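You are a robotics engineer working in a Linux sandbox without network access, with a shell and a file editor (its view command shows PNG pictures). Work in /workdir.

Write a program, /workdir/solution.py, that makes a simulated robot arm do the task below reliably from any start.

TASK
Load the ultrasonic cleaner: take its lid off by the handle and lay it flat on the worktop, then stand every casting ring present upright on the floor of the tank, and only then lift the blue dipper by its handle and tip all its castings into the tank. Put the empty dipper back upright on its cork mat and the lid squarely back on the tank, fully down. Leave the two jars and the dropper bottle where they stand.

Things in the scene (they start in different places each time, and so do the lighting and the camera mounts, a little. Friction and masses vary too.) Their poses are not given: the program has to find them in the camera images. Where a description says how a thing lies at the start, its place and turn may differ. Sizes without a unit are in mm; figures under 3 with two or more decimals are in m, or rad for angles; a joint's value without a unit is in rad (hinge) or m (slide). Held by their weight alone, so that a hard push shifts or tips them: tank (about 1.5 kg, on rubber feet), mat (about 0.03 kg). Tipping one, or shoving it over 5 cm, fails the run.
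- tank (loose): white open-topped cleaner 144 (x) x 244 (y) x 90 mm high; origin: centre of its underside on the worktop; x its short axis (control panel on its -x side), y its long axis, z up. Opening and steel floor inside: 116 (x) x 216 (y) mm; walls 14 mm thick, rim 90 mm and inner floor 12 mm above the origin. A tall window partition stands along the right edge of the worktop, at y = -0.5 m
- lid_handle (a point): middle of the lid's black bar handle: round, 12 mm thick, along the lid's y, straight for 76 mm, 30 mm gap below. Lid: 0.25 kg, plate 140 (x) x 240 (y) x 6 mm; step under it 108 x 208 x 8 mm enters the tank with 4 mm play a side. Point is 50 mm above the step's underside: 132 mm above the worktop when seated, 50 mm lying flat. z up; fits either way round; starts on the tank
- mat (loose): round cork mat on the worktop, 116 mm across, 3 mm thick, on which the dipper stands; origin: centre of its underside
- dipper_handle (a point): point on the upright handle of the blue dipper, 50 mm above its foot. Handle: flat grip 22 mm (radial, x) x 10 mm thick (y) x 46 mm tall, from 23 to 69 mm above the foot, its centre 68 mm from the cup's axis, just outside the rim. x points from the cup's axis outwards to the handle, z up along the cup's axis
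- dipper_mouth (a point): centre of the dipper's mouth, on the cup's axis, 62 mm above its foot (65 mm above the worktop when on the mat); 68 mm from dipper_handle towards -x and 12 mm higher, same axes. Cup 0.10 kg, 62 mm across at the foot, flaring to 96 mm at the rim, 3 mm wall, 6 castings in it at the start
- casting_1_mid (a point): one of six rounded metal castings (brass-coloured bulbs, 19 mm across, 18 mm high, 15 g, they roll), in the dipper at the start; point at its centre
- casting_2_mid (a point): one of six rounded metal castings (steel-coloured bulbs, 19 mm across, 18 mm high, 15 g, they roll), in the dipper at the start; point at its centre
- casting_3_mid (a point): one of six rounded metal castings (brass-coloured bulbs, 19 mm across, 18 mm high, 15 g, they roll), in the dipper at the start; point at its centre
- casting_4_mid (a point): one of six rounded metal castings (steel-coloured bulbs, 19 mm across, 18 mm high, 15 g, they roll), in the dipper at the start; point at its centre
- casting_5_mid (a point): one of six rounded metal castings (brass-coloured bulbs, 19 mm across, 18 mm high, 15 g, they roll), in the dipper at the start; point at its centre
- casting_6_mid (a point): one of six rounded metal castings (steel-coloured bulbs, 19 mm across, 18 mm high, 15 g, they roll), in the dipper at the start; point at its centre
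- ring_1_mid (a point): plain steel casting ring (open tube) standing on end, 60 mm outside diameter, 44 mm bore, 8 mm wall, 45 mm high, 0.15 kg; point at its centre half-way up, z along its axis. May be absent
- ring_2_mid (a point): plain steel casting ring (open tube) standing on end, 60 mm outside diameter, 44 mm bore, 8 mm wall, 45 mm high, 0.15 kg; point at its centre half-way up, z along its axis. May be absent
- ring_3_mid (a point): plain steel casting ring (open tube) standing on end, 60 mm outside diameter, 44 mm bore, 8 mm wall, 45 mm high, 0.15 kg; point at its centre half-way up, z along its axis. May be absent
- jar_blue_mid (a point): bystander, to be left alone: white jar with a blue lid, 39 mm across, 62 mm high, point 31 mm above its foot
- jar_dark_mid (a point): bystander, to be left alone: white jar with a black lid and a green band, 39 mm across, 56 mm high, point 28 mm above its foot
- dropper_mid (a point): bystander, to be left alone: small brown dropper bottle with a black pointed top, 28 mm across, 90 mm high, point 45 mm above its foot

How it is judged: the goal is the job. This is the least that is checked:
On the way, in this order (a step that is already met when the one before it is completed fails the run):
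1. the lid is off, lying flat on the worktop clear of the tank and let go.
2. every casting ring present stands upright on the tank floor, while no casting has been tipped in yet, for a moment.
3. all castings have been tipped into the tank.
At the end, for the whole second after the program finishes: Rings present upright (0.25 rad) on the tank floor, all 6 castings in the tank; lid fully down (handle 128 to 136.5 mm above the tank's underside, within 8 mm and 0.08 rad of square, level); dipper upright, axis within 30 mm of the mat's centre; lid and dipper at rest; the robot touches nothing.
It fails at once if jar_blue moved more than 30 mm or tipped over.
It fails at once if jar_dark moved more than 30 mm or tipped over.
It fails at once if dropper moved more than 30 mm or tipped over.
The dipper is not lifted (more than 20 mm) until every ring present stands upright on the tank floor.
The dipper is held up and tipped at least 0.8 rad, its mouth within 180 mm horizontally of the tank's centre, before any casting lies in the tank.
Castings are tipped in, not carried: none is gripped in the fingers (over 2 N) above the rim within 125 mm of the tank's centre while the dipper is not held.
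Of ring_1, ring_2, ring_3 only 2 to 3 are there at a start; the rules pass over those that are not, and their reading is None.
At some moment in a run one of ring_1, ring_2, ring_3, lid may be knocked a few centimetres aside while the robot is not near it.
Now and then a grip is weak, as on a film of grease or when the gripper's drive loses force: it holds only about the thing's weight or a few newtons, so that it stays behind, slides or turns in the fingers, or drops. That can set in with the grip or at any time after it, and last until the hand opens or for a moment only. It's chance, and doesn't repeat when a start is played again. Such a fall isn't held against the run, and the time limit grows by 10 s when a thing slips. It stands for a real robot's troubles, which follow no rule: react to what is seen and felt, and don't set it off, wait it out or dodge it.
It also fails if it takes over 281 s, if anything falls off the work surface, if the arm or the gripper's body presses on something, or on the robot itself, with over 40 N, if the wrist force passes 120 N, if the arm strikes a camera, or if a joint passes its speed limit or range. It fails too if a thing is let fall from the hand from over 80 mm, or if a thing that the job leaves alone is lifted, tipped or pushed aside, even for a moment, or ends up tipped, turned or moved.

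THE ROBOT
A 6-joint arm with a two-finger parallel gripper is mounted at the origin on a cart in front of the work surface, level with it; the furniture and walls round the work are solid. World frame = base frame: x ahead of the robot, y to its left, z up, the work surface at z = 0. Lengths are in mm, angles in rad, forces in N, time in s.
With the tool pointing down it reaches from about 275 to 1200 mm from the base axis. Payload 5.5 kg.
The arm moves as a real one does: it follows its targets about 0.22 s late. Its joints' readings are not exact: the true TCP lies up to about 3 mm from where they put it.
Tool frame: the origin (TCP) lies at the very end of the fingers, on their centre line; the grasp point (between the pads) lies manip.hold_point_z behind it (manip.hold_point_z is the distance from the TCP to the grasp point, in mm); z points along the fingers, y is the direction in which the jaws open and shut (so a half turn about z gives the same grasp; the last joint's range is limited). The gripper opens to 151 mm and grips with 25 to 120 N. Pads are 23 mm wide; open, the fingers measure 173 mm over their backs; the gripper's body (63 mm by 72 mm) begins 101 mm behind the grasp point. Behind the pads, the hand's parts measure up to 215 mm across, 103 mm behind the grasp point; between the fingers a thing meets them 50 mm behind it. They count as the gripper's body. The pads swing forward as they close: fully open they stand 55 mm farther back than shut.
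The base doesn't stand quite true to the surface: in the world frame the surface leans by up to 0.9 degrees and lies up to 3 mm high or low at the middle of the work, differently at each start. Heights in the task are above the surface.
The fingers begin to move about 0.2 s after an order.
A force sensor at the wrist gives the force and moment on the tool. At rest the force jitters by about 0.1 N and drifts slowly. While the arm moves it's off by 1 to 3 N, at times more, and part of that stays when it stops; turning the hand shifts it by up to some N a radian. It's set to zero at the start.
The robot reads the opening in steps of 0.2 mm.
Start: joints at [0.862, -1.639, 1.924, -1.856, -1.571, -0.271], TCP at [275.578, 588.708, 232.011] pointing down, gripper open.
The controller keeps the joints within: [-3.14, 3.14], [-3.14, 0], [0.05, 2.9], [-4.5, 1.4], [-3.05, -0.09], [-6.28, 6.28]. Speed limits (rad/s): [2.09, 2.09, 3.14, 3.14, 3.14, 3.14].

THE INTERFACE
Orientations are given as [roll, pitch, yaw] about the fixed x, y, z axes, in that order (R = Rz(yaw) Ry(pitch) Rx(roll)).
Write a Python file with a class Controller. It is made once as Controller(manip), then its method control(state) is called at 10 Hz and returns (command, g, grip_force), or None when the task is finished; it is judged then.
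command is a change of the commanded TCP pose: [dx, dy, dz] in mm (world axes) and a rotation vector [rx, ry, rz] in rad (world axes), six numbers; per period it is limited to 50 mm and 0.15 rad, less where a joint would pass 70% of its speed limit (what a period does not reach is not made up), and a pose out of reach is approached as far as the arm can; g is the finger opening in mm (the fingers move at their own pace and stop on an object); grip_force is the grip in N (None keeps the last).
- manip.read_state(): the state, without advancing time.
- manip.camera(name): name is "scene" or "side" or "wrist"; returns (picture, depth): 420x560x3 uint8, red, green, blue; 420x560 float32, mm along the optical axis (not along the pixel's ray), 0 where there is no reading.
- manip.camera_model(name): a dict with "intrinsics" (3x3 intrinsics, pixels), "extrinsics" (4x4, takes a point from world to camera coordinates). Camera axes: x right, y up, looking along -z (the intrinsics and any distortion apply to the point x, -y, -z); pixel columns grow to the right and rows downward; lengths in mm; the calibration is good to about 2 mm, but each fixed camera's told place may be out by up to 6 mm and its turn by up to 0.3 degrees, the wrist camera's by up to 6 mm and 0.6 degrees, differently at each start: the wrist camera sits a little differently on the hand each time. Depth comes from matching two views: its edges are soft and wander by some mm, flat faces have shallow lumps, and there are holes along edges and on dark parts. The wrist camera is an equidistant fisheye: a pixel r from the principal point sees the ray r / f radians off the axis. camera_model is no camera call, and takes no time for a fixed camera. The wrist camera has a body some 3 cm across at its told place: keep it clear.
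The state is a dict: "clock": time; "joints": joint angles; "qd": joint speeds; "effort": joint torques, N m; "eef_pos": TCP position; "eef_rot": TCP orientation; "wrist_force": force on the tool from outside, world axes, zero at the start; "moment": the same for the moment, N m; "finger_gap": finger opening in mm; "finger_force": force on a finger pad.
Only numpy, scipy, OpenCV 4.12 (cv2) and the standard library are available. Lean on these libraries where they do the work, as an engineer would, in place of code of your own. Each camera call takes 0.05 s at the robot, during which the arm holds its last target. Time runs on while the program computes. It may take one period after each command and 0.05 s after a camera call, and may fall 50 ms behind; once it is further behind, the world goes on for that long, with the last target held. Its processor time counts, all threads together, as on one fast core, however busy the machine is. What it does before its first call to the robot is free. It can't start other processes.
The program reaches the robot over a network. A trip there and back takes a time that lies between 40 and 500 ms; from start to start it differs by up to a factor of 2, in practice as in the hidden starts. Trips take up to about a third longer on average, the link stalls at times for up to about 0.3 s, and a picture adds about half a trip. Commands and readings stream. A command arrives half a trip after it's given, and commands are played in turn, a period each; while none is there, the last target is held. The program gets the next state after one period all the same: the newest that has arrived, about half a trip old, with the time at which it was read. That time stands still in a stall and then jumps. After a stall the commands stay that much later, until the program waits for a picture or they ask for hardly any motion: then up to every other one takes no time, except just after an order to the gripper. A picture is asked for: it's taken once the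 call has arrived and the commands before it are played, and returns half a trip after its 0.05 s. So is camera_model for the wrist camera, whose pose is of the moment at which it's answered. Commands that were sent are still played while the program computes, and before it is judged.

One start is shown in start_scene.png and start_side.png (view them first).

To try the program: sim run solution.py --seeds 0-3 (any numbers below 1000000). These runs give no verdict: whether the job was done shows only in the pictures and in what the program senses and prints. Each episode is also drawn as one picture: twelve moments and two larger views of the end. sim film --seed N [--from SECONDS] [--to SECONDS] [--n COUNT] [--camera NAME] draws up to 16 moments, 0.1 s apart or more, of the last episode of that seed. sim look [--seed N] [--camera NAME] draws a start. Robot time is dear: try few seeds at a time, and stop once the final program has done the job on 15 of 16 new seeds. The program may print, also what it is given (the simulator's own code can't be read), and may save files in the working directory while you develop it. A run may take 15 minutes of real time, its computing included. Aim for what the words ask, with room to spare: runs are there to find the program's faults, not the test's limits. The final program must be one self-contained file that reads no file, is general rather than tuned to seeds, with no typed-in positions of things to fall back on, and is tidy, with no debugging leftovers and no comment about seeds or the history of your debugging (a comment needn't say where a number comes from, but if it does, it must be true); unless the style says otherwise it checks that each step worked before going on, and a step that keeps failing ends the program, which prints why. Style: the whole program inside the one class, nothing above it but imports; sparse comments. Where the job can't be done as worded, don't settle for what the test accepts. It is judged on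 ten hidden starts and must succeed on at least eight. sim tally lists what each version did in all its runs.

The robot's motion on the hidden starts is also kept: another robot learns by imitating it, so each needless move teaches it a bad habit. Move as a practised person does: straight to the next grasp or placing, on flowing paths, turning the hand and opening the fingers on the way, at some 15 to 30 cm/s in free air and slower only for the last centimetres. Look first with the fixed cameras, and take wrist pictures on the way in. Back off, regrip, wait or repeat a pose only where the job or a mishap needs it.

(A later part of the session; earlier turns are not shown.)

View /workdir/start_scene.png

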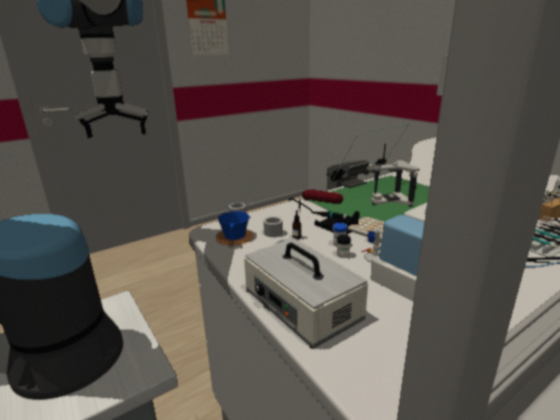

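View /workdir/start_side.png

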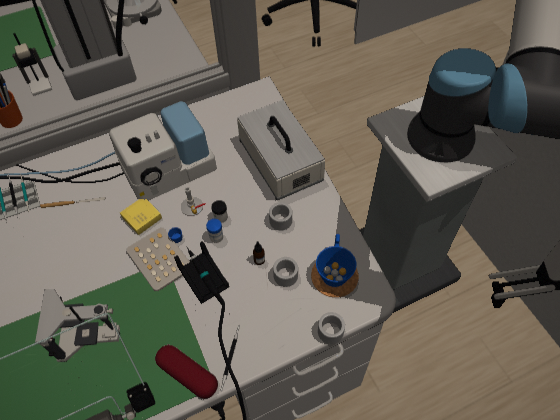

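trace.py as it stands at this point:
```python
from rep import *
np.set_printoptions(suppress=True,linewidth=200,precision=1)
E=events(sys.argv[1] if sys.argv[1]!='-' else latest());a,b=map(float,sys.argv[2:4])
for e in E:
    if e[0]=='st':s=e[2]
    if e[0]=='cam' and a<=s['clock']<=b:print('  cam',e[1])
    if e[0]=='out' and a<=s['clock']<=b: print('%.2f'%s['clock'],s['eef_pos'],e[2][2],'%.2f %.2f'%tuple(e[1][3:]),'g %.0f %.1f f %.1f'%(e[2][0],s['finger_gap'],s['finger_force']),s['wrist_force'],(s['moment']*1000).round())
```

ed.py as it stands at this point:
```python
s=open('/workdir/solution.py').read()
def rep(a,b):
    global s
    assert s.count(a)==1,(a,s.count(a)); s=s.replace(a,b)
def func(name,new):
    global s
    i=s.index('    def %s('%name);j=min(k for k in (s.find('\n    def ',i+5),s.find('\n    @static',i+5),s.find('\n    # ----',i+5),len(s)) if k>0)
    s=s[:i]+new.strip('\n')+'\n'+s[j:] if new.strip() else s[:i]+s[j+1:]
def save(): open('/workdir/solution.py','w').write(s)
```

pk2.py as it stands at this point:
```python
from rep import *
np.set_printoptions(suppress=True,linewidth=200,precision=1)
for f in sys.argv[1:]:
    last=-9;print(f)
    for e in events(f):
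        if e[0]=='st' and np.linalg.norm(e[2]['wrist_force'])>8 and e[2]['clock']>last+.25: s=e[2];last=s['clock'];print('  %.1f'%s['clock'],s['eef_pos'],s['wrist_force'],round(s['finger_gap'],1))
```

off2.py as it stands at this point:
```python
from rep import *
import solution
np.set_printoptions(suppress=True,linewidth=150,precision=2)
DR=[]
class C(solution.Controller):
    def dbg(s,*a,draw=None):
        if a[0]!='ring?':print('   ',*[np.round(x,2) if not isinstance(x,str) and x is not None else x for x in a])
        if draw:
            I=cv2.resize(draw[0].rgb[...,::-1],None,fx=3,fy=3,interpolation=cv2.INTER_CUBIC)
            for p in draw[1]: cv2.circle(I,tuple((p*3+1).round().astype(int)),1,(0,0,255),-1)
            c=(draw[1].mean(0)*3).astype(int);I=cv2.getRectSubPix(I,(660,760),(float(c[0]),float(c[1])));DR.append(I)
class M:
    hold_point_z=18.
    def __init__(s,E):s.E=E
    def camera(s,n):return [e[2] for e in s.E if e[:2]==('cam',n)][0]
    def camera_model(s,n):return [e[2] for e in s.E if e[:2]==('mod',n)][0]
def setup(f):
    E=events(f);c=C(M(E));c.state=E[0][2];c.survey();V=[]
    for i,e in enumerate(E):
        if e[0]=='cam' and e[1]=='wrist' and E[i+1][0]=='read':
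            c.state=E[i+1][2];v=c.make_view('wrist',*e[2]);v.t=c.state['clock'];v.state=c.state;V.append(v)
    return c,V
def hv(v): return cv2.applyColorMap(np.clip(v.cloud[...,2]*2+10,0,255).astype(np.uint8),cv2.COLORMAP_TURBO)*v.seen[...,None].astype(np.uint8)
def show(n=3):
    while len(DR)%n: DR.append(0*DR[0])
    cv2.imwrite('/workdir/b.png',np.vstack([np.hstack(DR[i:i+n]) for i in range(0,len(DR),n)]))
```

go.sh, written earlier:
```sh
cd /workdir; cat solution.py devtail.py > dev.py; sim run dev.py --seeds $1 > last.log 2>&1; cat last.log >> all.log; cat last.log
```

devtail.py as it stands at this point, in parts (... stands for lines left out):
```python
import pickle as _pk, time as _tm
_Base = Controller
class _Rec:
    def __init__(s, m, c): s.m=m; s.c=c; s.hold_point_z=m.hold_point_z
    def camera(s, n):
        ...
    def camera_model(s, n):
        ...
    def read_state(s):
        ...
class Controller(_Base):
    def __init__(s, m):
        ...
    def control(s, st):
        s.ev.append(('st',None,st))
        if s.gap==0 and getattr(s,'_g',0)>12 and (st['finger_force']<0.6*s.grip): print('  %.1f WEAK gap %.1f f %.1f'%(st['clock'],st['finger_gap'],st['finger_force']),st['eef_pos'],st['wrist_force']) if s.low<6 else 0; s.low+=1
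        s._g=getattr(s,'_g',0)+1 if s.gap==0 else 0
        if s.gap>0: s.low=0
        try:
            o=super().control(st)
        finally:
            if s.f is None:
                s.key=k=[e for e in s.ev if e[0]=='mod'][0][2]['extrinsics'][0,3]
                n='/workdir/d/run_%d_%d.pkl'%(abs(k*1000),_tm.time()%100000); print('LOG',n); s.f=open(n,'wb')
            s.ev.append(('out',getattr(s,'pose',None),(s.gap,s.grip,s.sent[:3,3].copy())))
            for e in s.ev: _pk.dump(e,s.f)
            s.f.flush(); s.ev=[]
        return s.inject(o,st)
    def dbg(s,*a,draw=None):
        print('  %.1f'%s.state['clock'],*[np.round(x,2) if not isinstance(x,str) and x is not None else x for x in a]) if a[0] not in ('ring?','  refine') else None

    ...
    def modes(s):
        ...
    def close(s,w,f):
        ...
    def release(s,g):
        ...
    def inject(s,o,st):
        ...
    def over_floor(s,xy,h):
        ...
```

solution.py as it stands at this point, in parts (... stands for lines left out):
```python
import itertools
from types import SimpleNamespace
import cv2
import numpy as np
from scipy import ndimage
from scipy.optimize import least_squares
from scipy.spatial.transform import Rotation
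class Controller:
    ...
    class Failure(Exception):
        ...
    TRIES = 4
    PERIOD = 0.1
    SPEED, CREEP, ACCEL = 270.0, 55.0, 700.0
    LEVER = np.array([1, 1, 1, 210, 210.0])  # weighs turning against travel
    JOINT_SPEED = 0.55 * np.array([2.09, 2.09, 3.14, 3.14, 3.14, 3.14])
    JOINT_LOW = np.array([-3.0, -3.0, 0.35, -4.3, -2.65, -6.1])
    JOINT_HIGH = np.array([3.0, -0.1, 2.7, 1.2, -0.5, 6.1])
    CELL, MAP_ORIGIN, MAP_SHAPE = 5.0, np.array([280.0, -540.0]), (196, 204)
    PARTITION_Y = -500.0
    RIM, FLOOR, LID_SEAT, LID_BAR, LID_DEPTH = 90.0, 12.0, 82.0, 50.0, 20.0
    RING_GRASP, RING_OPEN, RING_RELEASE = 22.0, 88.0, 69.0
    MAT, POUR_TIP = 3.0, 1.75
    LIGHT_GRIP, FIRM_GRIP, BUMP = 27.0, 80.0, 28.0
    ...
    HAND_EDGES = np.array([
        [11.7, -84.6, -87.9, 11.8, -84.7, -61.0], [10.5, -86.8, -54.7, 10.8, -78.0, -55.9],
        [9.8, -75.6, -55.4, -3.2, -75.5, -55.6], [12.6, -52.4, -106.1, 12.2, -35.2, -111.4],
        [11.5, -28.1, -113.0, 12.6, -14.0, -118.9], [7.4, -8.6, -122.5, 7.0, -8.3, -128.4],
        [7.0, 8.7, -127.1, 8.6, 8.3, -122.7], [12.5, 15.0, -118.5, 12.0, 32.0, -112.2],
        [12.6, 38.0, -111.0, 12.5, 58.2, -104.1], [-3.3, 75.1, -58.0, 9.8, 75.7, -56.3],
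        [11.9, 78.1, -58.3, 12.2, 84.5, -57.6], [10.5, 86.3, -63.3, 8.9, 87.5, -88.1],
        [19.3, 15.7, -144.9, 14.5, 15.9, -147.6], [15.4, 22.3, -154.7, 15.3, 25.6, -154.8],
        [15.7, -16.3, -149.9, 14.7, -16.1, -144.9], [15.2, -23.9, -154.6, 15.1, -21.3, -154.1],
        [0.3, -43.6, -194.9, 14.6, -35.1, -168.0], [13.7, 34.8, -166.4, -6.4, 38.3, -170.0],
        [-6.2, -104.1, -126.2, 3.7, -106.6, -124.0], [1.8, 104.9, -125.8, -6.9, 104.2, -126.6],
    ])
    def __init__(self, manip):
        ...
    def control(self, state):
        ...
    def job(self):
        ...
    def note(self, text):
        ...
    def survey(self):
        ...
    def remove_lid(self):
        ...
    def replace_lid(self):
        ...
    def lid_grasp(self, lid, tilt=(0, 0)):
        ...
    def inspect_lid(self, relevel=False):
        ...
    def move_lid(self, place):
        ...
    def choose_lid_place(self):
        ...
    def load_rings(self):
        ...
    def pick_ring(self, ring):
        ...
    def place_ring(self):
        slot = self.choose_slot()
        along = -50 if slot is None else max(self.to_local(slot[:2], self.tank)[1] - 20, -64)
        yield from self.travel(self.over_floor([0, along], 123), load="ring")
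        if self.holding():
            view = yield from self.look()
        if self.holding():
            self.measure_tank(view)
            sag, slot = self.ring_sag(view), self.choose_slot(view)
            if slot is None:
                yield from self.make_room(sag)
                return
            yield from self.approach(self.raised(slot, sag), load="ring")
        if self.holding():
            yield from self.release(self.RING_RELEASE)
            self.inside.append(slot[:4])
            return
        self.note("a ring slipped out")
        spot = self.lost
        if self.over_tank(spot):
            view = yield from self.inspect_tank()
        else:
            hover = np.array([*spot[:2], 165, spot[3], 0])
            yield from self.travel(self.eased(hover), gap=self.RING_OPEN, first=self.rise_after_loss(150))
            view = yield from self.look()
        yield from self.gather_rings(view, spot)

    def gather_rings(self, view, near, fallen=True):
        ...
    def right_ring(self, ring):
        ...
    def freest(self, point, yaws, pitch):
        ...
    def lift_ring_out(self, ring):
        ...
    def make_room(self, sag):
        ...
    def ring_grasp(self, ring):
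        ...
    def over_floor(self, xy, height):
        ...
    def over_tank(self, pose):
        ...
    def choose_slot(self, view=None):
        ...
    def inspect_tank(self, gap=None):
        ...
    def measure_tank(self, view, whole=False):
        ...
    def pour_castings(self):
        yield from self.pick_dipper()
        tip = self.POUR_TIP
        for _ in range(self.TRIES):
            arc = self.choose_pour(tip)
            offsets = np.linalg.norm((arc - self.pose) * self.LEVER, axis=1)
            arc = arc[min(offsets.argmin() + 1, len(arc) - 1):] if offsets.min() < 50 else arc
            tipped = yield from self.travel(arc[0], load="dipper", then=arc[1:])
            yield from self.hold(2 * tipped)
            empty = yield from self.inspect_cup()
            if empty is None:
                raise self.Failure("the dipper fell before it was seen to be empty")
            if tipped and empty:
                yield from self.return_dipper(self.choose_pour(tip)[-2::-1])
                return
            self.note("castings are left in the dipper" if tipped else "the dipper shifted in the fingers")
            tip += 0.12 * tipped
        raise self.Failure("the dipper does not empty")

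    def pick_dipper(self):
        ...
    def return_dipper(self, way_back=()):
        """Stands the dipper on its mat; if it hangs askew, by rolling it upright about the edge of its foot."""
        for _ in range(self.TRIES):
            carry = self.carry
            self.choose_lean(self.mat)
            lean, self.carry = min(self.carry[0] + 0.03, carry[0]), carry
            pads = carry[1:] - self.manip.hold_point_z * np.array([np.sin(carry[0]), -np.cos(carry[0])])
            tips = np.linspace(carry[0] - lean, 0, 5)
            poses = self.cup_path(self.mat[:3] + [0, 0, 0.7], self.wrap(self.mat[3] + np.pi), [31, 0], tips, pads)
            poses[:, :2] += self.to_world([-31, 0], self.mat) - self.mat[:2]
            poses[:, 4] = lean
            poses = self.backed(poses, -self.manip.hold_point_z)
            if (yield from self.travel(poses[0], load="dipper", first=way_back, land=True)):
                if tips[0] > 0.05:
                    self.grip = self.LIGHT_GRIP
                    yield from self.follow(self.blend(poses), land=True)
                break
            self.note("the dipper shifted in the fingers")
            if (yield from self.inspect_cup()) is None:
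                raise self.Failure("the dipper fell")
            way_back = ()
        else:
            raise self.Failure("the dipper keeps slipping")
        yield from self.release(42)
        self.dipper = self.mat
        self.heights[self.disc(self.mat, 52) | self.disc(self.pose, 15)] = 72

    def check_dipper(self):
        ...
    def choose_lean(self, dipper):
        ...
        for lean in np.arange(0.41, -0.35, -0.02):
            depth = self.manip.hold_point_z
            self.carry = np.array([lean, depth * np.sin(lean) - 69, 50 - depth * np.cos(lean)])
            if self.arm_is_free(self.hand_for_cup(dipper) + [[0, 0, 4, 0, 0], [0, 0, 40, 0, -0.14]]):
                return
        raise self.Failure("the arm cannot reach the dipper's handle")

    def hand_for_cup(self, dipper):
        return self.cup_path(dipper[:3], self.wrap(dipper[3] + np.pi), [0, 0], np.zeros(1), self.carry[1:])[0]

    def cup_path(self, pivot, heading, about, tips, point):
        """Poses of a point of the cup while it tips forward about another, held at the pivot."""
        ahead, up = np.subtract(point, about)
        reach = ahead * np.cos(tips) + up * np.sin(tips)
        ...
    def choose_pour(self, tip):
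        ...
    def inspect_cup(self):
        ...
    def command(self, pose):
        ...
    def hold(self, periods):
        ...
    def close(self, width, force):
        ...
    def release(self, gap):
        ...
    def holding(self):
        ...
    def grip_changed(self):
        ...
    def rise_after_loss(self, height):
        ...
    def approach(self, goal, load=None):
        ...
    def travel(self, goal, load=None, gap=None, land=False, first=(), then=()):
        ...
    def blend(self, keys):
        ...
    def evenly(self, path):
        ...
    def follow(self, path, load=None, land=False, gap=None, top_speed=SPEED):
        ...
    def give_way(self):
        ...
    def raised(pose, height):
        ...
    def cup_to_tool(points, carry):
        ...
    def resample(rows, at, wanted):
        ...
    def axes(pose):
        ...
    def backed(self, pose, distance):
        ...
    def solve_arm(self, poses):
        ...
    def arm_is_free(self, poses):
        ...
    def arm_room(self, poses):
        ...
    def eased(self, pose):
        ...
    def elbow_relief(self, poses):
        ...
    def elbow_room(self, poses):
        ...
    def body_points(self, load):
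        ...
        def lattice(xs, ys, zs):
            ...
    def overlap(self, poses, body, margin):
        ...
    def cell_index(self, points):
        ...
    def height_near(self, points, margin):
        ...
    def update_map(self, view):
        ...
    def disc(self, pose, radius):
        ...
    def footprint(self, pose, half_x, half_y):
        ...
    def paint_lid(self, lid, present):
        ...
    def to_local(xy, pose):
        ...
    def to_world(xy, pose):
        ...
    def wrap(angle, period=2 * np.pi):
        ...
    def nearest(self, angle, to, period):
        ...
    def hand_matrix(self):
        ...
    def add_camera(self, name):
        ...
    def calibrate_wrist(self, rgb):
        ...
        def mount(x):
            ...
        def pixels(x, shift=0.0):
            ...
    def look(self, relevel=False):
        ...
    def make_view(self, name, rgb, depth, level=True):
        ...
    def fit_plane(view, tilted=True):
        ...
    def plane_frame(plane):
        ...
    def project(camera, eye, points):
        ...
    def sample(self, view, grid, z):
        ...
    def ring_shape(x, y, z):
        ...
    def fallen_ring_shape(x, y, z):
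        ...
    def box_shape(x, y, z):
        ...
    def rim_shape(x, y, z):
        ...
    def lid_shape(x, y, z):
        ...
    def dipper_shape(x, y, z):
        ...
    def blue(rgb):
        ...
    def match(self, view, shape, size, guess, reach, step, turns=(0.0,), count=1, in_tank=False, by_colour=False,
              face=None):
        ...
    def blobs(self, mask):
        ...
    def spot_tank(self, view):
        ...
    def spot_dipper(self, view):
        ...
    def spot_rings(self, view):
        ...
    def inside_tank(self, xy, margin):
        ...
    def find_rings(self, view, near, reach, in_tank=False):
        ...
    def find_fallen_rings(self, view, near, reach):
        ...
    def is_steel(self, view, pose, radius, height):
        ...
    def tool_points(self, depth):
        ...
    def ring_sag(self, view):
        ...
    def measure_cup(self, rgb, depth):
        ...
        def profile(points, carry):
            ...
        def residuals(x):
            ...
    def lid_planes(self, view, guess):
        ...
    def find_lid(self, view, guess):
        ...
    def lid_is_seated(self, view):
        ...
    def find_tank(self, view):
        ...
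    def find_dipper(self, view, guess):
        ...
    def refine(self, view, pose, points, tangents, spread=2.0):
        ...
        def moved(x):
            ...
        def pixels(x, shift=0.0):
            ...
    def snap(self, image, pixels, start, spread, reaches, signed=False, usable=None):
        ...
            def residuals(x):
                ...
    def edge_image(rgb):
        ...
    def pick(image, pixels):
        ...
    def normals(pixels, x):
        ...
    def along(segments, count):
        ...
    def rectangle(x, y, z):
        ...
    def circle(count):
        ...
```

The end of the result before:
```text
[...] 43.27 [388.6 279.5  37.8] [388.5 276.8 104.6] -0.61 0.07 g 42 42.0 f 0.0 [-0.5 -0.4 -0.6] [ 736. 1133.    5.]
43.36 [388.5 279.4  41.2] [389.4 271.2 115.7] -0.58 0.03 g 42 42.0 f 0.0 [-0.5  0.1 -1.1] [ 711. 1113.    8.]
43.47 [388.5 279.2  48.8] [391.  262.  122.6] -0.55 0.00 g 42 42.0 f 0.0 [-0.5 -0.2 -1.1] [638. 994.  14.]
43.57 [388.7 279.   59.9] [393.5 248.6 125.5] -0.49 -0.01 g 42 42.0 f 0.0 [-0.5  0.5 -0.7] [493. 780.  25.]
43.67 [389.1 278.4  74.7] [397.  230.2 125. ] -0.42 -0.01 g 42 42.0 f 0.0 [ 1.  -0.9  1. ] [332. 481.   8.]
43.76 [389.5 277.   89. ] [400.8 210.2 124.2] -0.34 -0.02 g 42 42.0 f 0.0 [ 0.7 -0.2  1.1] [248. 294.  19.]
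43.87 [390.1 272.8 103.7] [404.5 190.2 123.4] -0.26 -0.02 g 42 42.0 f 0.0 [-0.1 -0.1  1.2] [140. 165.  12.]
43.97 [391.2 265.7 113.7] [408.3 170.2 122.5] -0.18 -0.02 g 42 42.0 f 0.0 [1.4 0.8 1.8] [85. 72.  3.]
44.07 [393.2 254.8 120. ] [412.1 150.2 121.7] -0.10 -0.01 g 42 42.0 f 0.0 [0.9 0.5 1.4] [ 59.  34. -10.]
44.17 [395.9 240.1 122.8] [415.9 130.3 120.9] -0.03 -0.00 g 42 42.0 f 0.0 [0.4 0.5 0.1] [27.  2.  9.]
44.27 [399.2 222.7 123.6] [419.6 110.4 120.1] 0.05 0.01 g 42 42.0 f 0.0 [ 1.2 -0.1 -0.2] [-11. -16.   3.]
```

```bash
cd /workdir && python3 trace.py d/run_410856_23287.pkl 13.2 15.3; python3 trace.py d/run_410856_23287.pkl 52.3 53.9
```

```text
13.22 [496.  134.4 134.9] [498.6 141.3 118.3] 1.21 0.00 g 88 87.9 f 0.0 [ 0.  -0.1  0.1] [-12. -16. -15.]
13.32 [496.2 134.8 134.1] [500.5 146.4 104.5] 1.29 0.00 g 88 87.9 f 0.0 [-0.2  0.2  0.9] [-27. -30.   7.]
13.42 [496.7 135.9 131.4] [502.5 151.8  86. ] 1.37 0.00 g 88 87.9 f 0.0 [-0.1  0.3  0.7] [-48. -10. -13.]
13.53 [497.9 138.7 124.5] [503.8 155.6  67. ] 1.42 0.00 g 88 87.9 f 0.0 [ 0.2 -0.3  0.7] [-49.  -1.   4.]
13.62 [499.4 142.1 115.6] [504.3 157.4  51.6] 1.45 0.00 g 88 87.9 f 0.0 [-0.4  0.8  0.2] [-25. -23.  -2.]
13.72 [501.1 146.5 101.8] [504.5 158.   41.5] 1.46 0.00 g 88 87.9 f 0.0 [-0.1 -0.2  0.8] [ -3. -46.   7.]
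13.81 [502.5 150.1  88.5] [504.5 158.2  36. ] 1.46 0.00 g 88 87.9 f 0.0 [ 0.4 -0.3 -0.4] [ 27. -46.  -6.]
13.93 [503.8 154.1  69.3] [504.5 158.3  30.8] 1.46 0.00 g 88 87.9 f 0.0 [-0.2  0.1 -0.5] [ 19. -46.   2.]
14.03 [504.2 156.   57. ] [504.4 158.3  27.8] 1.46 0.00 g 88 87.9 f 0.0 [-0.5  0.4 -0.4] [  6. -63.   3.]
14.12 [504.4 157.2  46.7] [504.4 158.3  27.8] 1.46 0.00 g 0 87.9 f 0.0 [ 0.7  1.2 -0.7] [ 20. -41.  11.]
14.22 [504.4 157.8  39.1] [504.4 158.3  27.8] 1.46 0.00 g 0 87.9 f 0.0 [ 0.1 -0.  -0.3] [  6. -50. -16.]
14.31 [504.4 158.   34.4] [504.4 158.3  27.8] 1.46 0.00 g 0 87.9 f 0.0 [ 0.1  0.3 -0.8] [  2. -47.   9.]
14.43 [504.3 158.2  30.4] [504.4 158.3  27.8] 1.46 0.00 g 0 87.9 f 0.0 [ 0.4 -0.3 -0. ] [ -4. -49.   2.]
14.53 [504.4 158.2  28.9] [504.4 158.3  27.8] 1.46 0.00 g 0 75.1 f 0.0 [ 0.3 -0.1  0. ] [ -3. -42.  -4.]
14.62 [504.4 158.3  28.3] [504.4 158.3  27.8] 1.46 0.00 g 0 59.3 f 17.6 [ 1.4 -0.7 20.6] [-350. -560.   59.]
14.72 [505.  158.2  28.6] [504.5 158.3  30.9] 1.46 0.00 g 0 58.8 f 27.7 [-2.4 -0.  11.6] [  -7. 1077.  -18.]
14.83 [505.1 158.3  28.6] [504.5 158.   36.9] 1.46 0.00 g 0 58.8 f 27.8 [-2.5 -0.1 12.7] [   5. 1197.   -4.]
14.93 [505.1 158.3  28.6] [504.2 156.3  48.1] 1.46 0.00 g 0 58.8 f 27.5 [-0.7 -0.   8.6] [ 17. 508.   8.]
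15.03 [504.5 158.3  29.1] [502.9 150.8  64.9] 1.46 0.00 g 0 58.6 f 29.0 [ 0.  -0.3 -2.7] [-9. 26.  8.]
15.13 [504.1 158.1  32.3] [500.3 139.4  85.9] 1.46 0.00 g 0 58.6 f 29.0 [ 0.5  0.5 -3.1] [ 22. -43.   6.]
15.23 [504.  157.3  39. ] [496.7 124.2 106.5] 1.46 0.00 g 0 58.6 f 29.0 [ 0.5 -0.  -2.9] [ 78. -57.   3.]
52.35 [ 478.7 -308.2  111.3] [ 478.1 -308.1   58.2] 0.15 0.00 g 56 56.1 f 0.0 [0.2 0.3 0.8] [  7. -41.   2.]
52.46 [ 478.7 -308.4  102.3] [ 478.  -308.1   49.5] 0.15 0.00 g 56 56.1 f 0.0 [-0.4  0.4  0.6] [  7. -52.   5.]
52.56 [ 478.7 -308.5   89.5] [ 478.  -308.1   44.4] 0.15 0.00 g 56 56.1 f 0.0 [-0.2  0.3  0.1] [  8. -57.   5.]
52.67 [ 478.5 -308.4   74.1] [ 477.9 -308.    39.5] 0.15 0.00 g 56 56.1 f 0.0 [ 0.3  0.1 -0.9] [ 17. -53.   1.]
52.77 [ 478.3 -308.3   62. ] [ 477.9 -308.    36.8] 0.15 0.00 g 56 56.1 f 0.0 [-0.2  0.1 -0.7] [ -4. -58.   3.]
52.85 [ 478.1 -308.1   54.2] [ 477.9 -308.    36.8] 0.15 0.00 g 0 56.1 f 0.0 [ 0.3  0.1 -0.3] [ 10. -50.  -8.]
52.96 [ 478.  -308.1   46.7] [ 477.9 -308.    36.8] 0.15 0.00 g 0 56.1 f 0.0 [-0.1  0.3 -0.2] [ 18. -58.  -1.]
53.06 [ 477.9 -308.    41.8] [ 477.9 -308.    36.8] 0.15 0.00 g 0 56.1 f 0.0 [-0.2  0.4 -0.3] [  6. -54.  -5.]
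53.16 [ 477.8 -308.    39. ] [ 477.9 -308.    36.8] 0.15 0.00 g 0 56.1 f 0.0 [ 0.2  0.4 -0.2] [ 12. -51. -13.]
53.26 [ 477.9 -308.    37.7] [ 477.9 -308.    36.8] 0.15 0.00 g 0 41.7 f 0.0 [-0.   0.4 -0.1] [ 19. -45.   0.]
53.34 [ 477.9 -308.    37.3] [ 477.9 -308.    36.8] 0.15 0.00 g 0 28.4 f 0.0 [ 0.1  0.4 -0.1] [  2. -52.   8.]
53.46 [ 477.9 -308.    37. ] [ 477.9 -308.    40.1] 0.15 0.00 g 0 10.2 f 25.7 [-5.5  4.4 19.8] [1322. 1954.   15.]
53.57 [ 478.1 -308.3   37.2] [ 478.  -308.1   46.5] 0.15 0.00 g 0 10.0 f 27.4 [-1.1  1.4  7. ] [452. 478.  14.]
53.66 [ 478.1 -308.3   37.3] [ 478.1 -308.1   59.1] 0.15 0.00 g 0 10.0 f 26.6 [ 1.1 -0.3  1. ] [-235. -269.   25.]
53.76 [ 477.7 -307.8   38.1] [ 478.3 -308.2   78.7] 0.15 0.00 g 0 9.8 f 26.8 [ 0.1  0.4 -3.1] [ 24. -49.  -9.]
53.87 [ 477.7 -307.8   42. ] [ 478.4 -306.8  101.8] 0.16 0.00 g 0 9.8 f 26.8 [-0.1  0.2 -3.2] [ 17. -53.   4.]
```

```bash
cd /workdir && export OMP_NUM_THREADS=1 OPENBLAS_NUM_THREADS=1; python3 - <<'E'
from ed import *
rep('''            yield from self.hold(2 * tipped)
''','''            if tipped:
                self.grip = self.FIRM_GRIP / 2  # enough for the empty cup, and it gives if set down too hard
                yield from self.hold(2)
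''')
rep('''            if self.holding():
                yield from self.follow(self.blend([self.pose, self.raised(grasp, 1)]), land=True)
''','''            if self.holding():
                self.grip = self.LIGHT_GRIP
                yield from self.follow(self.blend([self.pose, self.raised(grasp, 1)]), top_speed=self.CREEP)
''')
save()
E
sed -i 's/^    def dbg(s,\*a,draw=None):/    def measure_cup(s,*a):\n        r=super().measure_cup(*a);print("  cup",s.carry,r,s.state["finger_force"]);return r\n    def dbg(s,*a,draw=None):/' devtail.py
sh go.sh 6; f=$(ls -t d/run_* | head -1); python3 pk2.py $f; python3 - $f <<'E'
from off2 import *
import sys
E=events(sys.argv[1]);st=None
for e in E:
    if e[0]=='st':st=e[2]
    if e[0]=='out' and e[2][1]==40 and e[2][0]==0:print(round(st['clock'],1),st['finger_gap'],round(st['finger_force'],1),st['wrist_force'],np.round(st['eef_pos'][2]))
E
```

```text
seed 6: ran (63.43 s, 2.26 s of it while the program computed)
  peaks (forces smoothed over 0.04 s; joint_speed as a share of its limit): {'wrist_N': 11.94, 'joint_speed': 0.42}
  printed:
    LOG /workdir/d/run_402930_24745.pkl
      cup [  0.41 -61.83  33.49] False 80.36847401876003
      cup [  0.41 -61.83  33.49] True 83.1881036516279
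    Done at 61.7 s
seed 6 drawn, picture: /workdir/pics/film_66_6.png
1 run
d/run_402930_24745.pkl
  14.3 [579.6 111.9  25.6] [-2.2  0.6  8.4] 58.9
  22.1 [500.  175.3  26.5] [-3.5  0.1 11.7] 57.4
  30.7 [668.8 265.   24.7] [-2.8 -0.2  9.2] 57.4
  42.0 [484.8 251.1  41.3] [-3.1 -0.9  7.7] 6.5
46.8 6.336 82.9 [-0.17 -0.77 -1.56] 219.0
46.9 6.336 82.6 [ 0.74 -0.46 -1.6 ] 220.0
47.0 6.336 83.2 [ 0.42 -0.15 -2.21] 221.0
47.1 6.336 83.2 [ 0.13 -0.04 -1.77] 222.0
47.2 6.336 83.2 [-0.38 -0.32 -1.79] 222.0
47.2 6.336 83.2 [-0.28 -0.27 -1.63] 222.0
47.6 6.336 83.2 [-0.23 -0.35 -1.2 ] 222.0
47.7 6.336 83.2 [-0.13 -0.35 -1.45] 222.0
47.8 6.336 83.2 [ 0.18 -0.15 -1.95] 222.0
47.9 6.336 83.2 [ 0.33  0.05 -1.89] 222.0
47.9 6.336 83.2 [ 0.46  0.28 -2.32] 221.0
47.9 6.336 83.2 [ 0.46  0.28 -2.32] 221.0
48.2 6.336 83.1 [-0.7  -0.7  -0.18] 218.0
48.3 6.336 83.1 [-0.49 -0.16 -1.19] 217.0
48.4 6.336 83.1 [ 1.11  1.19 -1.95] 214.0
48.5 6.336 83.1 [ 0.81  0.52 -1.62] 212.0
48.6 6.336 83.1 [ 1.21  0.87 -1.76] 211.0
48.7 6.336 83.1 [-0.72  0.21 -0.95] 212.0
48.8 6.336 83.1 [ 0.36  0.17 -1.29] 212.0
48.9 6.336 83.1 [-0.73 -0.71 -0.86] 213.0
49.0 6.336 83.0 [-0.7  -1.17 -0.59] 213.0
49.1 6.336 83.0 [-1.28 -0.88 -0.92] 214.0
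49.2 6.336 83.0 [-0.5  -1.19 -0.77] 217.0
49.3 6.336 83.0 [-0.26 -1.04 -0.64] 221.0
49.4 6.336 83.0 [ 0.06 -1.03 -0.61] 223.0
49.5 6.336 83.0 [-0.59 -0.74 -0.13] 222.0
49.6 6.336 83.0 [ 0.45 -1.75 -0.24] 220.0
49.7 6.336 83.0 [-0.78 -0.76 -0.43] 216.0
49.8 6.336 83.0 [-0.81 -0.1  -0.38] 210.0
49.9 6.336 83.0 [ 0.74  0.23 -0.89] 205.0
50.0 6.336 83.0 [ 0.58  0.21 -1.62] 200.0
50.1 6.336 83.0 [-0.24  0.87 -1.1 ] 192.0
50.2 6.336 83.0 [-0.09  0.46 -1.07] 187.0
50.3 6.336 83.0 [-0.01  0.76 -1.03] 178.0
50.4 6.336 83.0 [ 0.27 -0.2  -0.91] 172.0
50.5 6.336 83.0 [ 0.52  0.91 -1.48] 164.0
50.6 6.336 83.0 [-0.2  -0.25  0.17] 156.0
50.7 6.336 83.0 [-0.57 -0.04 -0.75] 147.0
50.8 6.336 83.0 [ 0.23  0.04 -1.24] 139.0
50.9 6.336 83.0 [-0.56 -0.41 -0.65] 129.0
51.0 6.336 83.0 [-0.02  0.1  -1.01] 120.0
51.1 6.336 83.0 [0.11 0.89 0.22] 110.0
51.2 6.336 83.0 [-0.18  1.47 -0.69] 101.0
51.3 6.336 83.0 [-0.17  0.2  -1.95] 85.0
51.4 6.336 83.0 [ 0.3   0.79 -1.21] 73.0
```

```bash
cd /workdir && export OMP_NUM_THREADS=1 OPENBLAS_NUM_THREADS=1; python3 - <<'E'
from ed import *
rep('''            if tipped:
                self.grip = self.FIRM_GRIP / 2  # enough for the empty cup, and it gives if set down too hard
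                yield from self.hold(2)
''','''            yield from self.hold(2 * tipped)
''')
rep('''                self.grip = self.LIGHT_GRIP
                yield from self.follow(self.blend([self.pose, self.raised(grasp, 1)]), top_speed=self.CREEP)
''','''                slid = np.clip(self.pads_on_cup(self.carry)[1] - self.pads_on_cup(planned)[1], 0, 21)
                yield from self.follow(self.blend([self.pose, self.raised(grasp, slid + 1)]), top_speed=self.CREEP)
''')
rep('''                    self.grip = self.LIGHT_GRIP
''','')
rep('''            pads = carry[1:] - self.manip.hold_point_z * np.array([np.sin(carry[0]), -np.cos(carry[0])])
''','''            pads = self.pads_on_cup(carry)
''')
rep('''    def hand_for_cup(self, dipper):
''','''    def pads_on_cup(self, carry):
        return carry[1:] - self.manip.hold_point_z * np.array([np.sin(carry[0]), -np.cos(carry[0])])

    def hand_for_cup(self, dipper):
''')
save()
E
python3 dry.py 3 | head -2 | cut -c1-60; sed -n '/def pick_dipper/,/def check_dipper/p' solution.py; sim run solution.py --seeds 108-111 2>&1 | tee -a final.log; sim tally | tail -1
```

```text
Done at 54.1 s
3 elbow -0 arm 40 q5 -2.31 -1.55 q6 2.3 qd 0.45 zmax 224 cpu
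    def pick_dipper(self):
        """Takes the dipper by its handle and lifts it just clear, to see that it does not turn in the fingers."""
        for _ in range(self.TRIES):
            self.choose_lean(self.dipper)
            hover = self.eased(self.hand_for_cup(self.dipper) + [0, 0, 80, 0, -0.3])
            yield from self.travel(hover, gap=42)
            dipper = self.find_dipper((yield from self.look()), self.dipper)
            if dipper is None:
                raise self.Failure("the dipper is not to be seen standing")
            self.dipper = dipper
            self.mat = dipper if self.mat is None else self.mat
            self.choose_lean(dipper)
            grasp, planned = self.hand_for_cup(dipper), self.carry
            yield from self.approach(grasp)
            if not (yield from self.close(10, self.FIRM_GRIP)):
                continue
            yield from self.follow(self.blend([self.pose, self.eased(self.raised(grasp, 22))]))
            seen = (yield from self.inspect_cup()) is not None
            if seen and abs(self.carry[0] - planned[0]) < 0.1 and np.abs(self.carry - planned).max() < 8:
                self.heights[self.disc(dipper, 62) | self.disc(grasp, 35)] = 0
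                return
            self.note("the dipper slipped in the fingers")
            if self.holding():
                slid = np.clip(self.pads_on_cup(self.carry)[1] - self.pads_on_cup(planned)[1], 0, 21)
                yield from self.follow(self.blend([self.pose, self.raised(grasp, slid + 1)]), top_speed=self.CREEP)
            yield from self.release(42)
        raise self.Failure("the dipper cannot be gripped firmly")

    def return_dipper(self, way_back=()):
        """Stands the dipper on its mat; if it hangs askew, by rolling it upright about the edge of its foot."""
        for _ in range(self.TRIES):
            carry = self.carry
            self.choose_lean(self.mat)
            lean, self.carry = min(self.carry[0] + 0.03, carry[0]), carry
            pads = self.pads_on_cup(carry)
            tips = np.linspace(carry[0] - lean, 0, 5)
            poses = self.cup_path(self.mat[:3] + [0, 0, 0.7], self.wrap(self.mat[3] + np.pi), [31, 0], tips, pads)
            poses[:, :2] += self.to_world([-31, 0], self.mat) - self.mat[:2]
            poses[:, 4] = lean
            poses = self.backed(poses, -self.manip.hold_point_z)
            if (yield from self.travel(poses[0], load="dipper", first=way_back, land=True)):
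                if tips[0] > 0.05:
                    yield from self.follow(self.blend(poses), land=True)
                break
            self.note("the dipper shifted in the fingers")
            if (yield from self.inspect_cup()) is None:
                raise self.Failure("the dipper fell")
            way_back = ()
        else:
            raise self.Failure("the dipper keeps slipping")
        yield from self.release(42)
        self.dipper = self.mat
        self.heights[self.disc(self.mat, 52) | self.disc(self.pose, 15)] = 72

    def check_dipper(self):
seed 108: ran (68.99 s, 2.3 s of it while the program computed)
  peaks (forces smoothed over 0.04 s; joint_speed as a share of its limit): {'wrist_N': 13.61, 'joint_speed': 0.47}
  printed:
    Done at 67.1 s
seed 109: ran (73.78 s, 2.67 s of it while the program computed)
  peaks (forces smoothed over 0.04 s; joint_speed as a share of its limit): {'wrist_N': 15.26, 'joint_speed': 0.4}
  printed:
    Done at 71.8 s
seed 110: ran (66.05 s, 2.53 s of it while the program computed)
  peaks (forces smoothed over 0.04 s; joint_speed as a share of its limit): {'wrist_N': 33.47, 'joint_speed': 0.49}
  printed:
    Done at 64.2 s
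seed 111: ran (62.76 s, 2.48 s of it while the program computed)
  peaks (forces smoothed over 0.04 s; joint_speed as a share of its limit): {'wrist_N': 60.04, 'joint_speed': 0.46}
  printed:
    Done at 60.9 s
seed 108 drawn, picture: /workdir/pics/film_70_108.png
seed 109 drawn, picture: /workdir/pics/film_70_109.png
seed 110 drawn, picture: /workdir/pics/film_70_110.png
seed 111 drawn, picture: /workdir/pics/film_70_111.png
4 run
version 19, solution.py as it stands: 4 runs, on seeds 108-111; peak wrist force 60 N, highest fall 112 mm, largest shift of a thing to be left alone 0 mm
```

View /workdir/pics/film_70_111.png

View /workdir/pics/film_70_110.png

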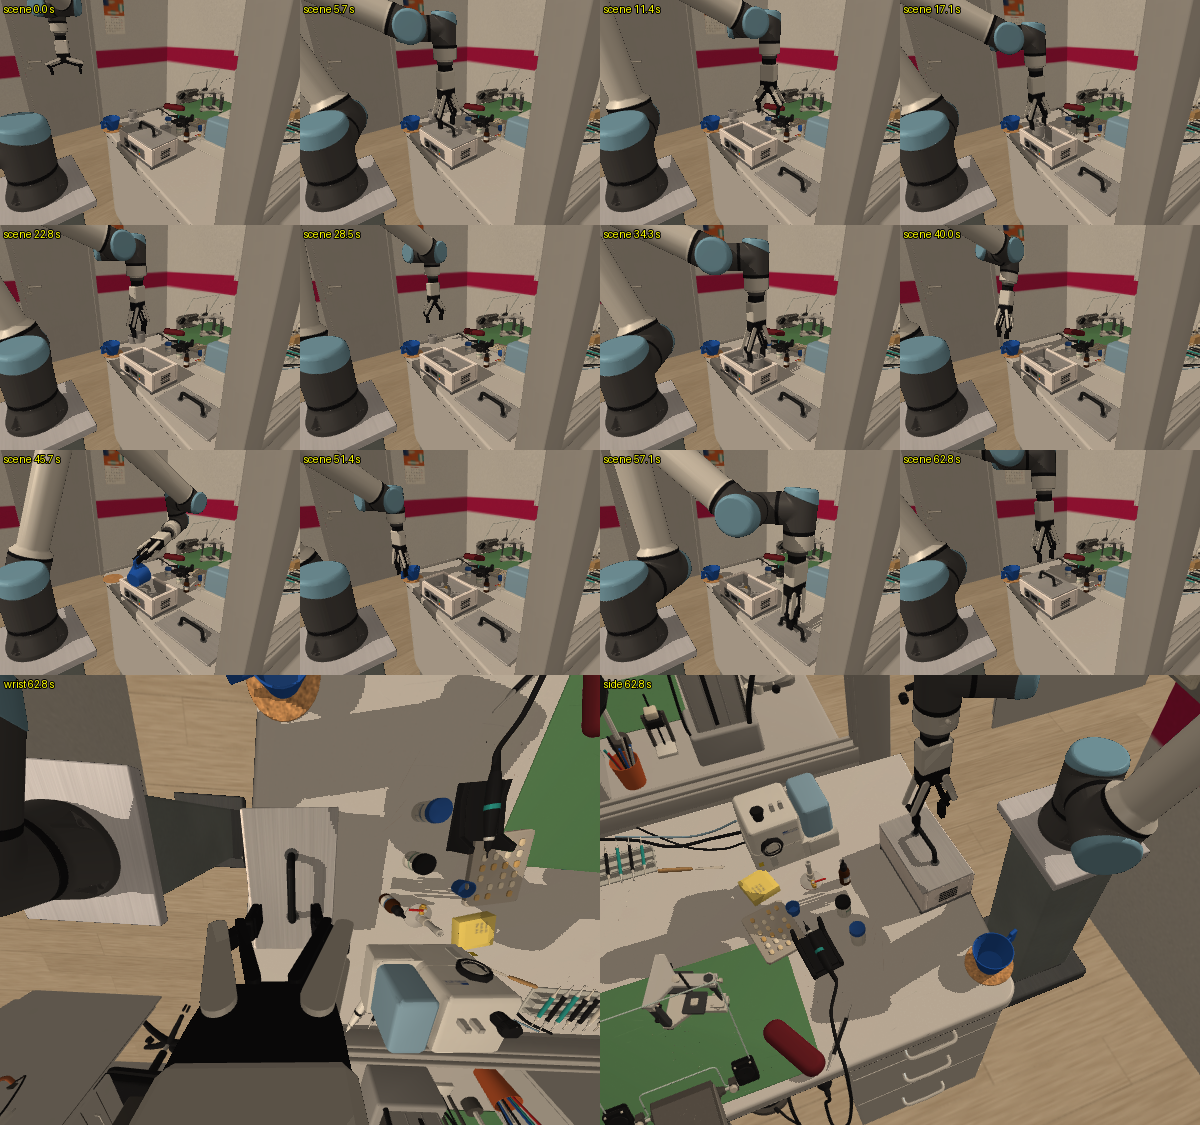

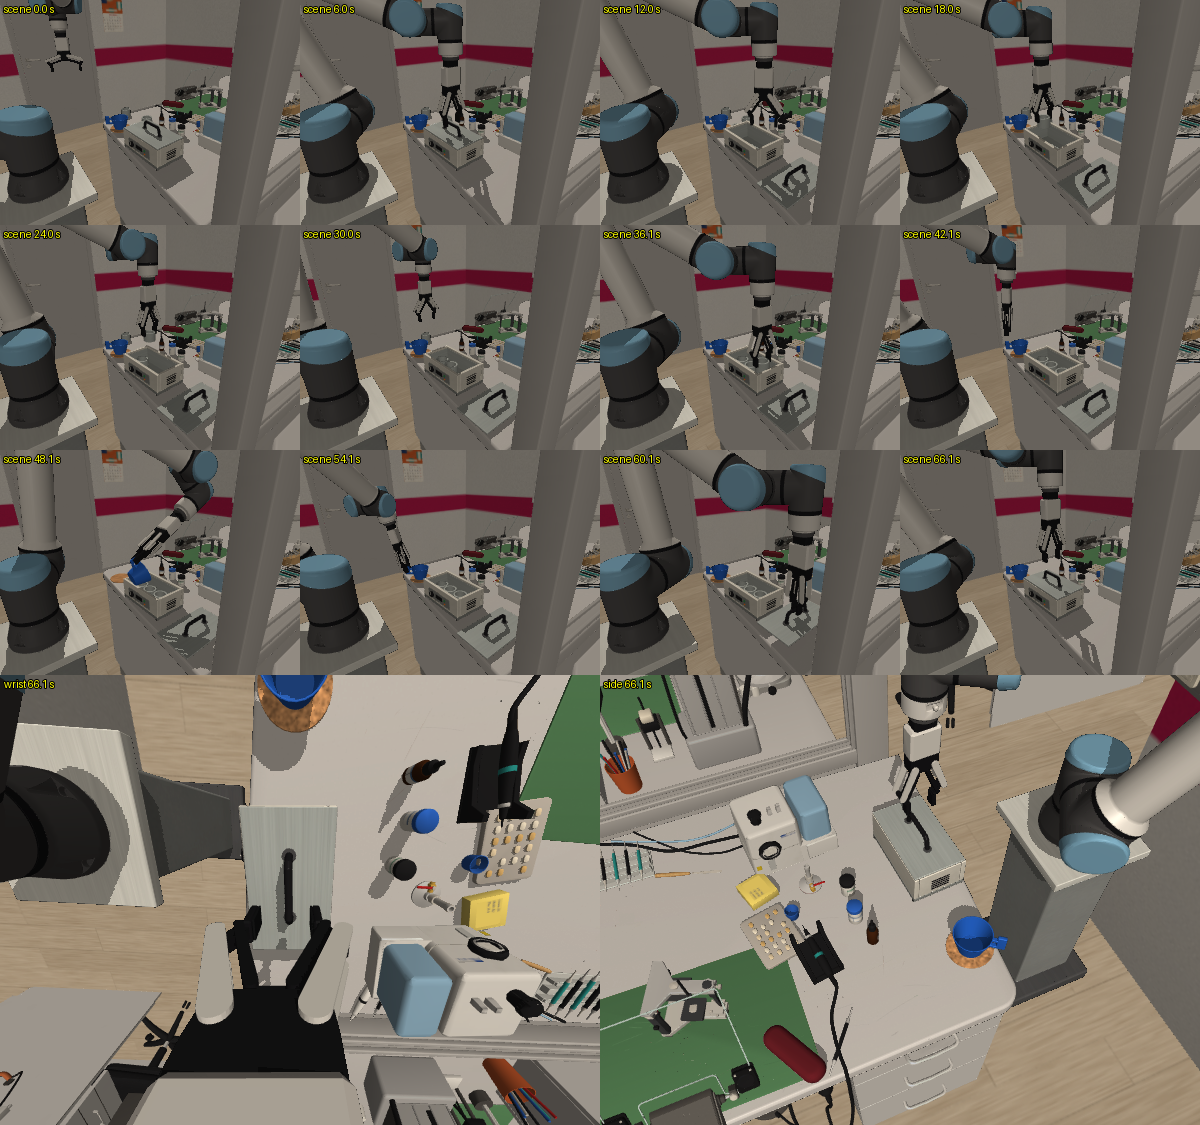

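```bash
cd /workdir && cat > mont.py <<'E'
import sys,subprocess,cv2,numpy as np
# mont.py camera cols y0 y1 x0 x1 zoom seed:t ...
cam,cols=sys.argv[1],int(sys.argv[2]);y0,y1,x0,x1=map(int,sys.argv[3:7]);z=float(sys.argv[7]);ims=[]
for a in sys.argv[8:]:
    s,t=a.split(':')
    o=subprocess.run(['sim','film','--seed',s,'--from',t,'--to',t,'--n','1','--camera',cam],capture_output=True,text=True).stdout
    I=cv2.resize(cv2.imread(o.split('picture: ')[1].strip())[y0:y1,x0:x1],None,fx=z,fy=z,interpolation=cv2.INTER_CUBIC)
    cv2.putText(I,a,(4,18),0,.6,(0,255,255),2);ims.append(I)
while len(ims)%cols:ims.append(0*ims[0])
cv2.imwrite('a.png',np.vstack([np.hstack(ims[i:i+cols]) for i in range(0,len(ims),cols)]))
E
python3 mont.py wrist 6 130 380 190 410 1.4 111:6.6 111:7.6 111:8.6 111:9.2 111:15.8 111:16.8 111:17.4 111:24.2 111:25.2 111:25.9 111:33 111:34 111:34.6 111:43.5 111:50.6 111:57.2 111:58.2 111:59.0
```

View /workdir/a.png

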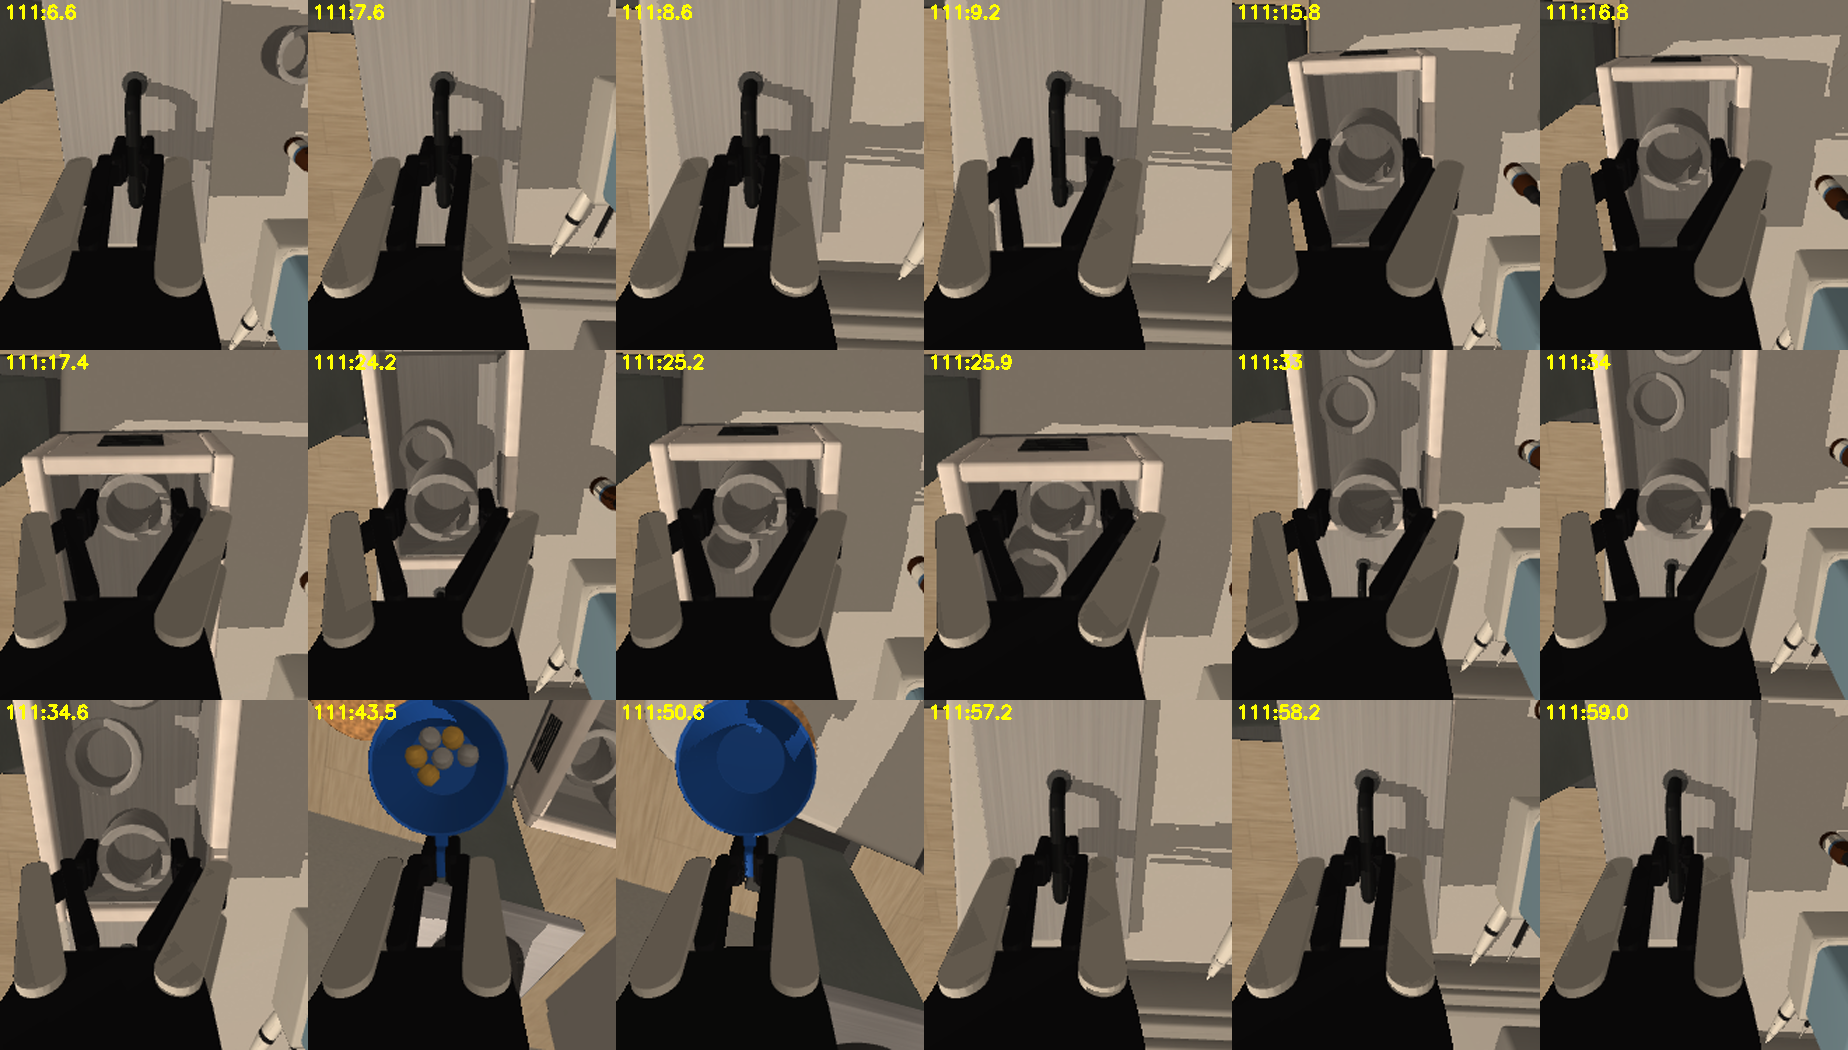

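```bash
cd /workdir && export OMP_NUM_THREADS=1 OPENBLAS_NUM_THREADS=1; python3 mont.py side 4 80 330 220 450 1.8 108:59 109:62 110:55 111:52 ; cp a.png b.png; sh go.sh 110,111; python3 pk2.py $(ls -t d/run_* | head -2)
```

View /workdir/b.png

```text
seed 110: ran (65.85 s, 2.65 s of it while the program computed)
  peaks (forces smoothed over 0.04 s; joint_speed as a share of its limit): {'wrist_N': 13.96, 'joint_speed': 0.48}
  printed:
    LOG /workdir/d/run_390486_25105.pkl
      cup [  0.27 -64.2   32.65] False 80.21754805929959
      cup [  0.27 -64.2   32.65] True 83.81364371860514
    Done at 64.0 s
seed 111: ran (62.81 s, 2.58 s of it while the program computed)
  peaks (forces smoothed over 0.04 s; joint_speed as a share of its limit): {'wrist_N': 13.19, 'joint_speed': 0.44}
  printed:
    LOG /workdir/d/run_386994_25105.pkl
      cup [  0.01 -68.82  32.  ] False 80.20950862612153
      cup [  0.01 -68.82  32.  ] True 82.30304231758055
    Done at 61.0 s
seed 110 drawn, picture: /workdir/pics/film_72_110.png
seed 111 drawn, picture: /workdir/pics/film_72_111.png
2 run
d/run_386994_25105.pkl
  6.2 [446.8 -14.5 117.5] [-6.1  2.7 18. ] 10.2
  13.9 [593.5  -5.2  26.1] [-0.4  0.2 13.6] 58.8
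  22.1 [520.  233.7  25.1] [-6.9 -0.8 28.1] 58.4
  31.0 [594.  377.3  24.1] [-2.5 -1.1 11.5] 59.3
  42.1 [349.4 273.6  38.9] [-4.3 -1.3 10.9] 6.7
  57.0 [ 488.2 -293.3   36.4] [-1.5  1.8  7.9] 10.0
  59.6 [447.  -11.4 120.1] [ 0.4 -0.5  8.6] 10.4
d/run_390486_25105.pkl
  15.2 [483.5 124.6  21.8] [-2.4  0.3 11.2] 58.4
  22.8 [583.9 185.1  22.6] [-3.1 -0.2 16.4] 59.1
  31.8 [552.  381.9  23. ] [-2.1 -0.7 10.8] 58.6
```

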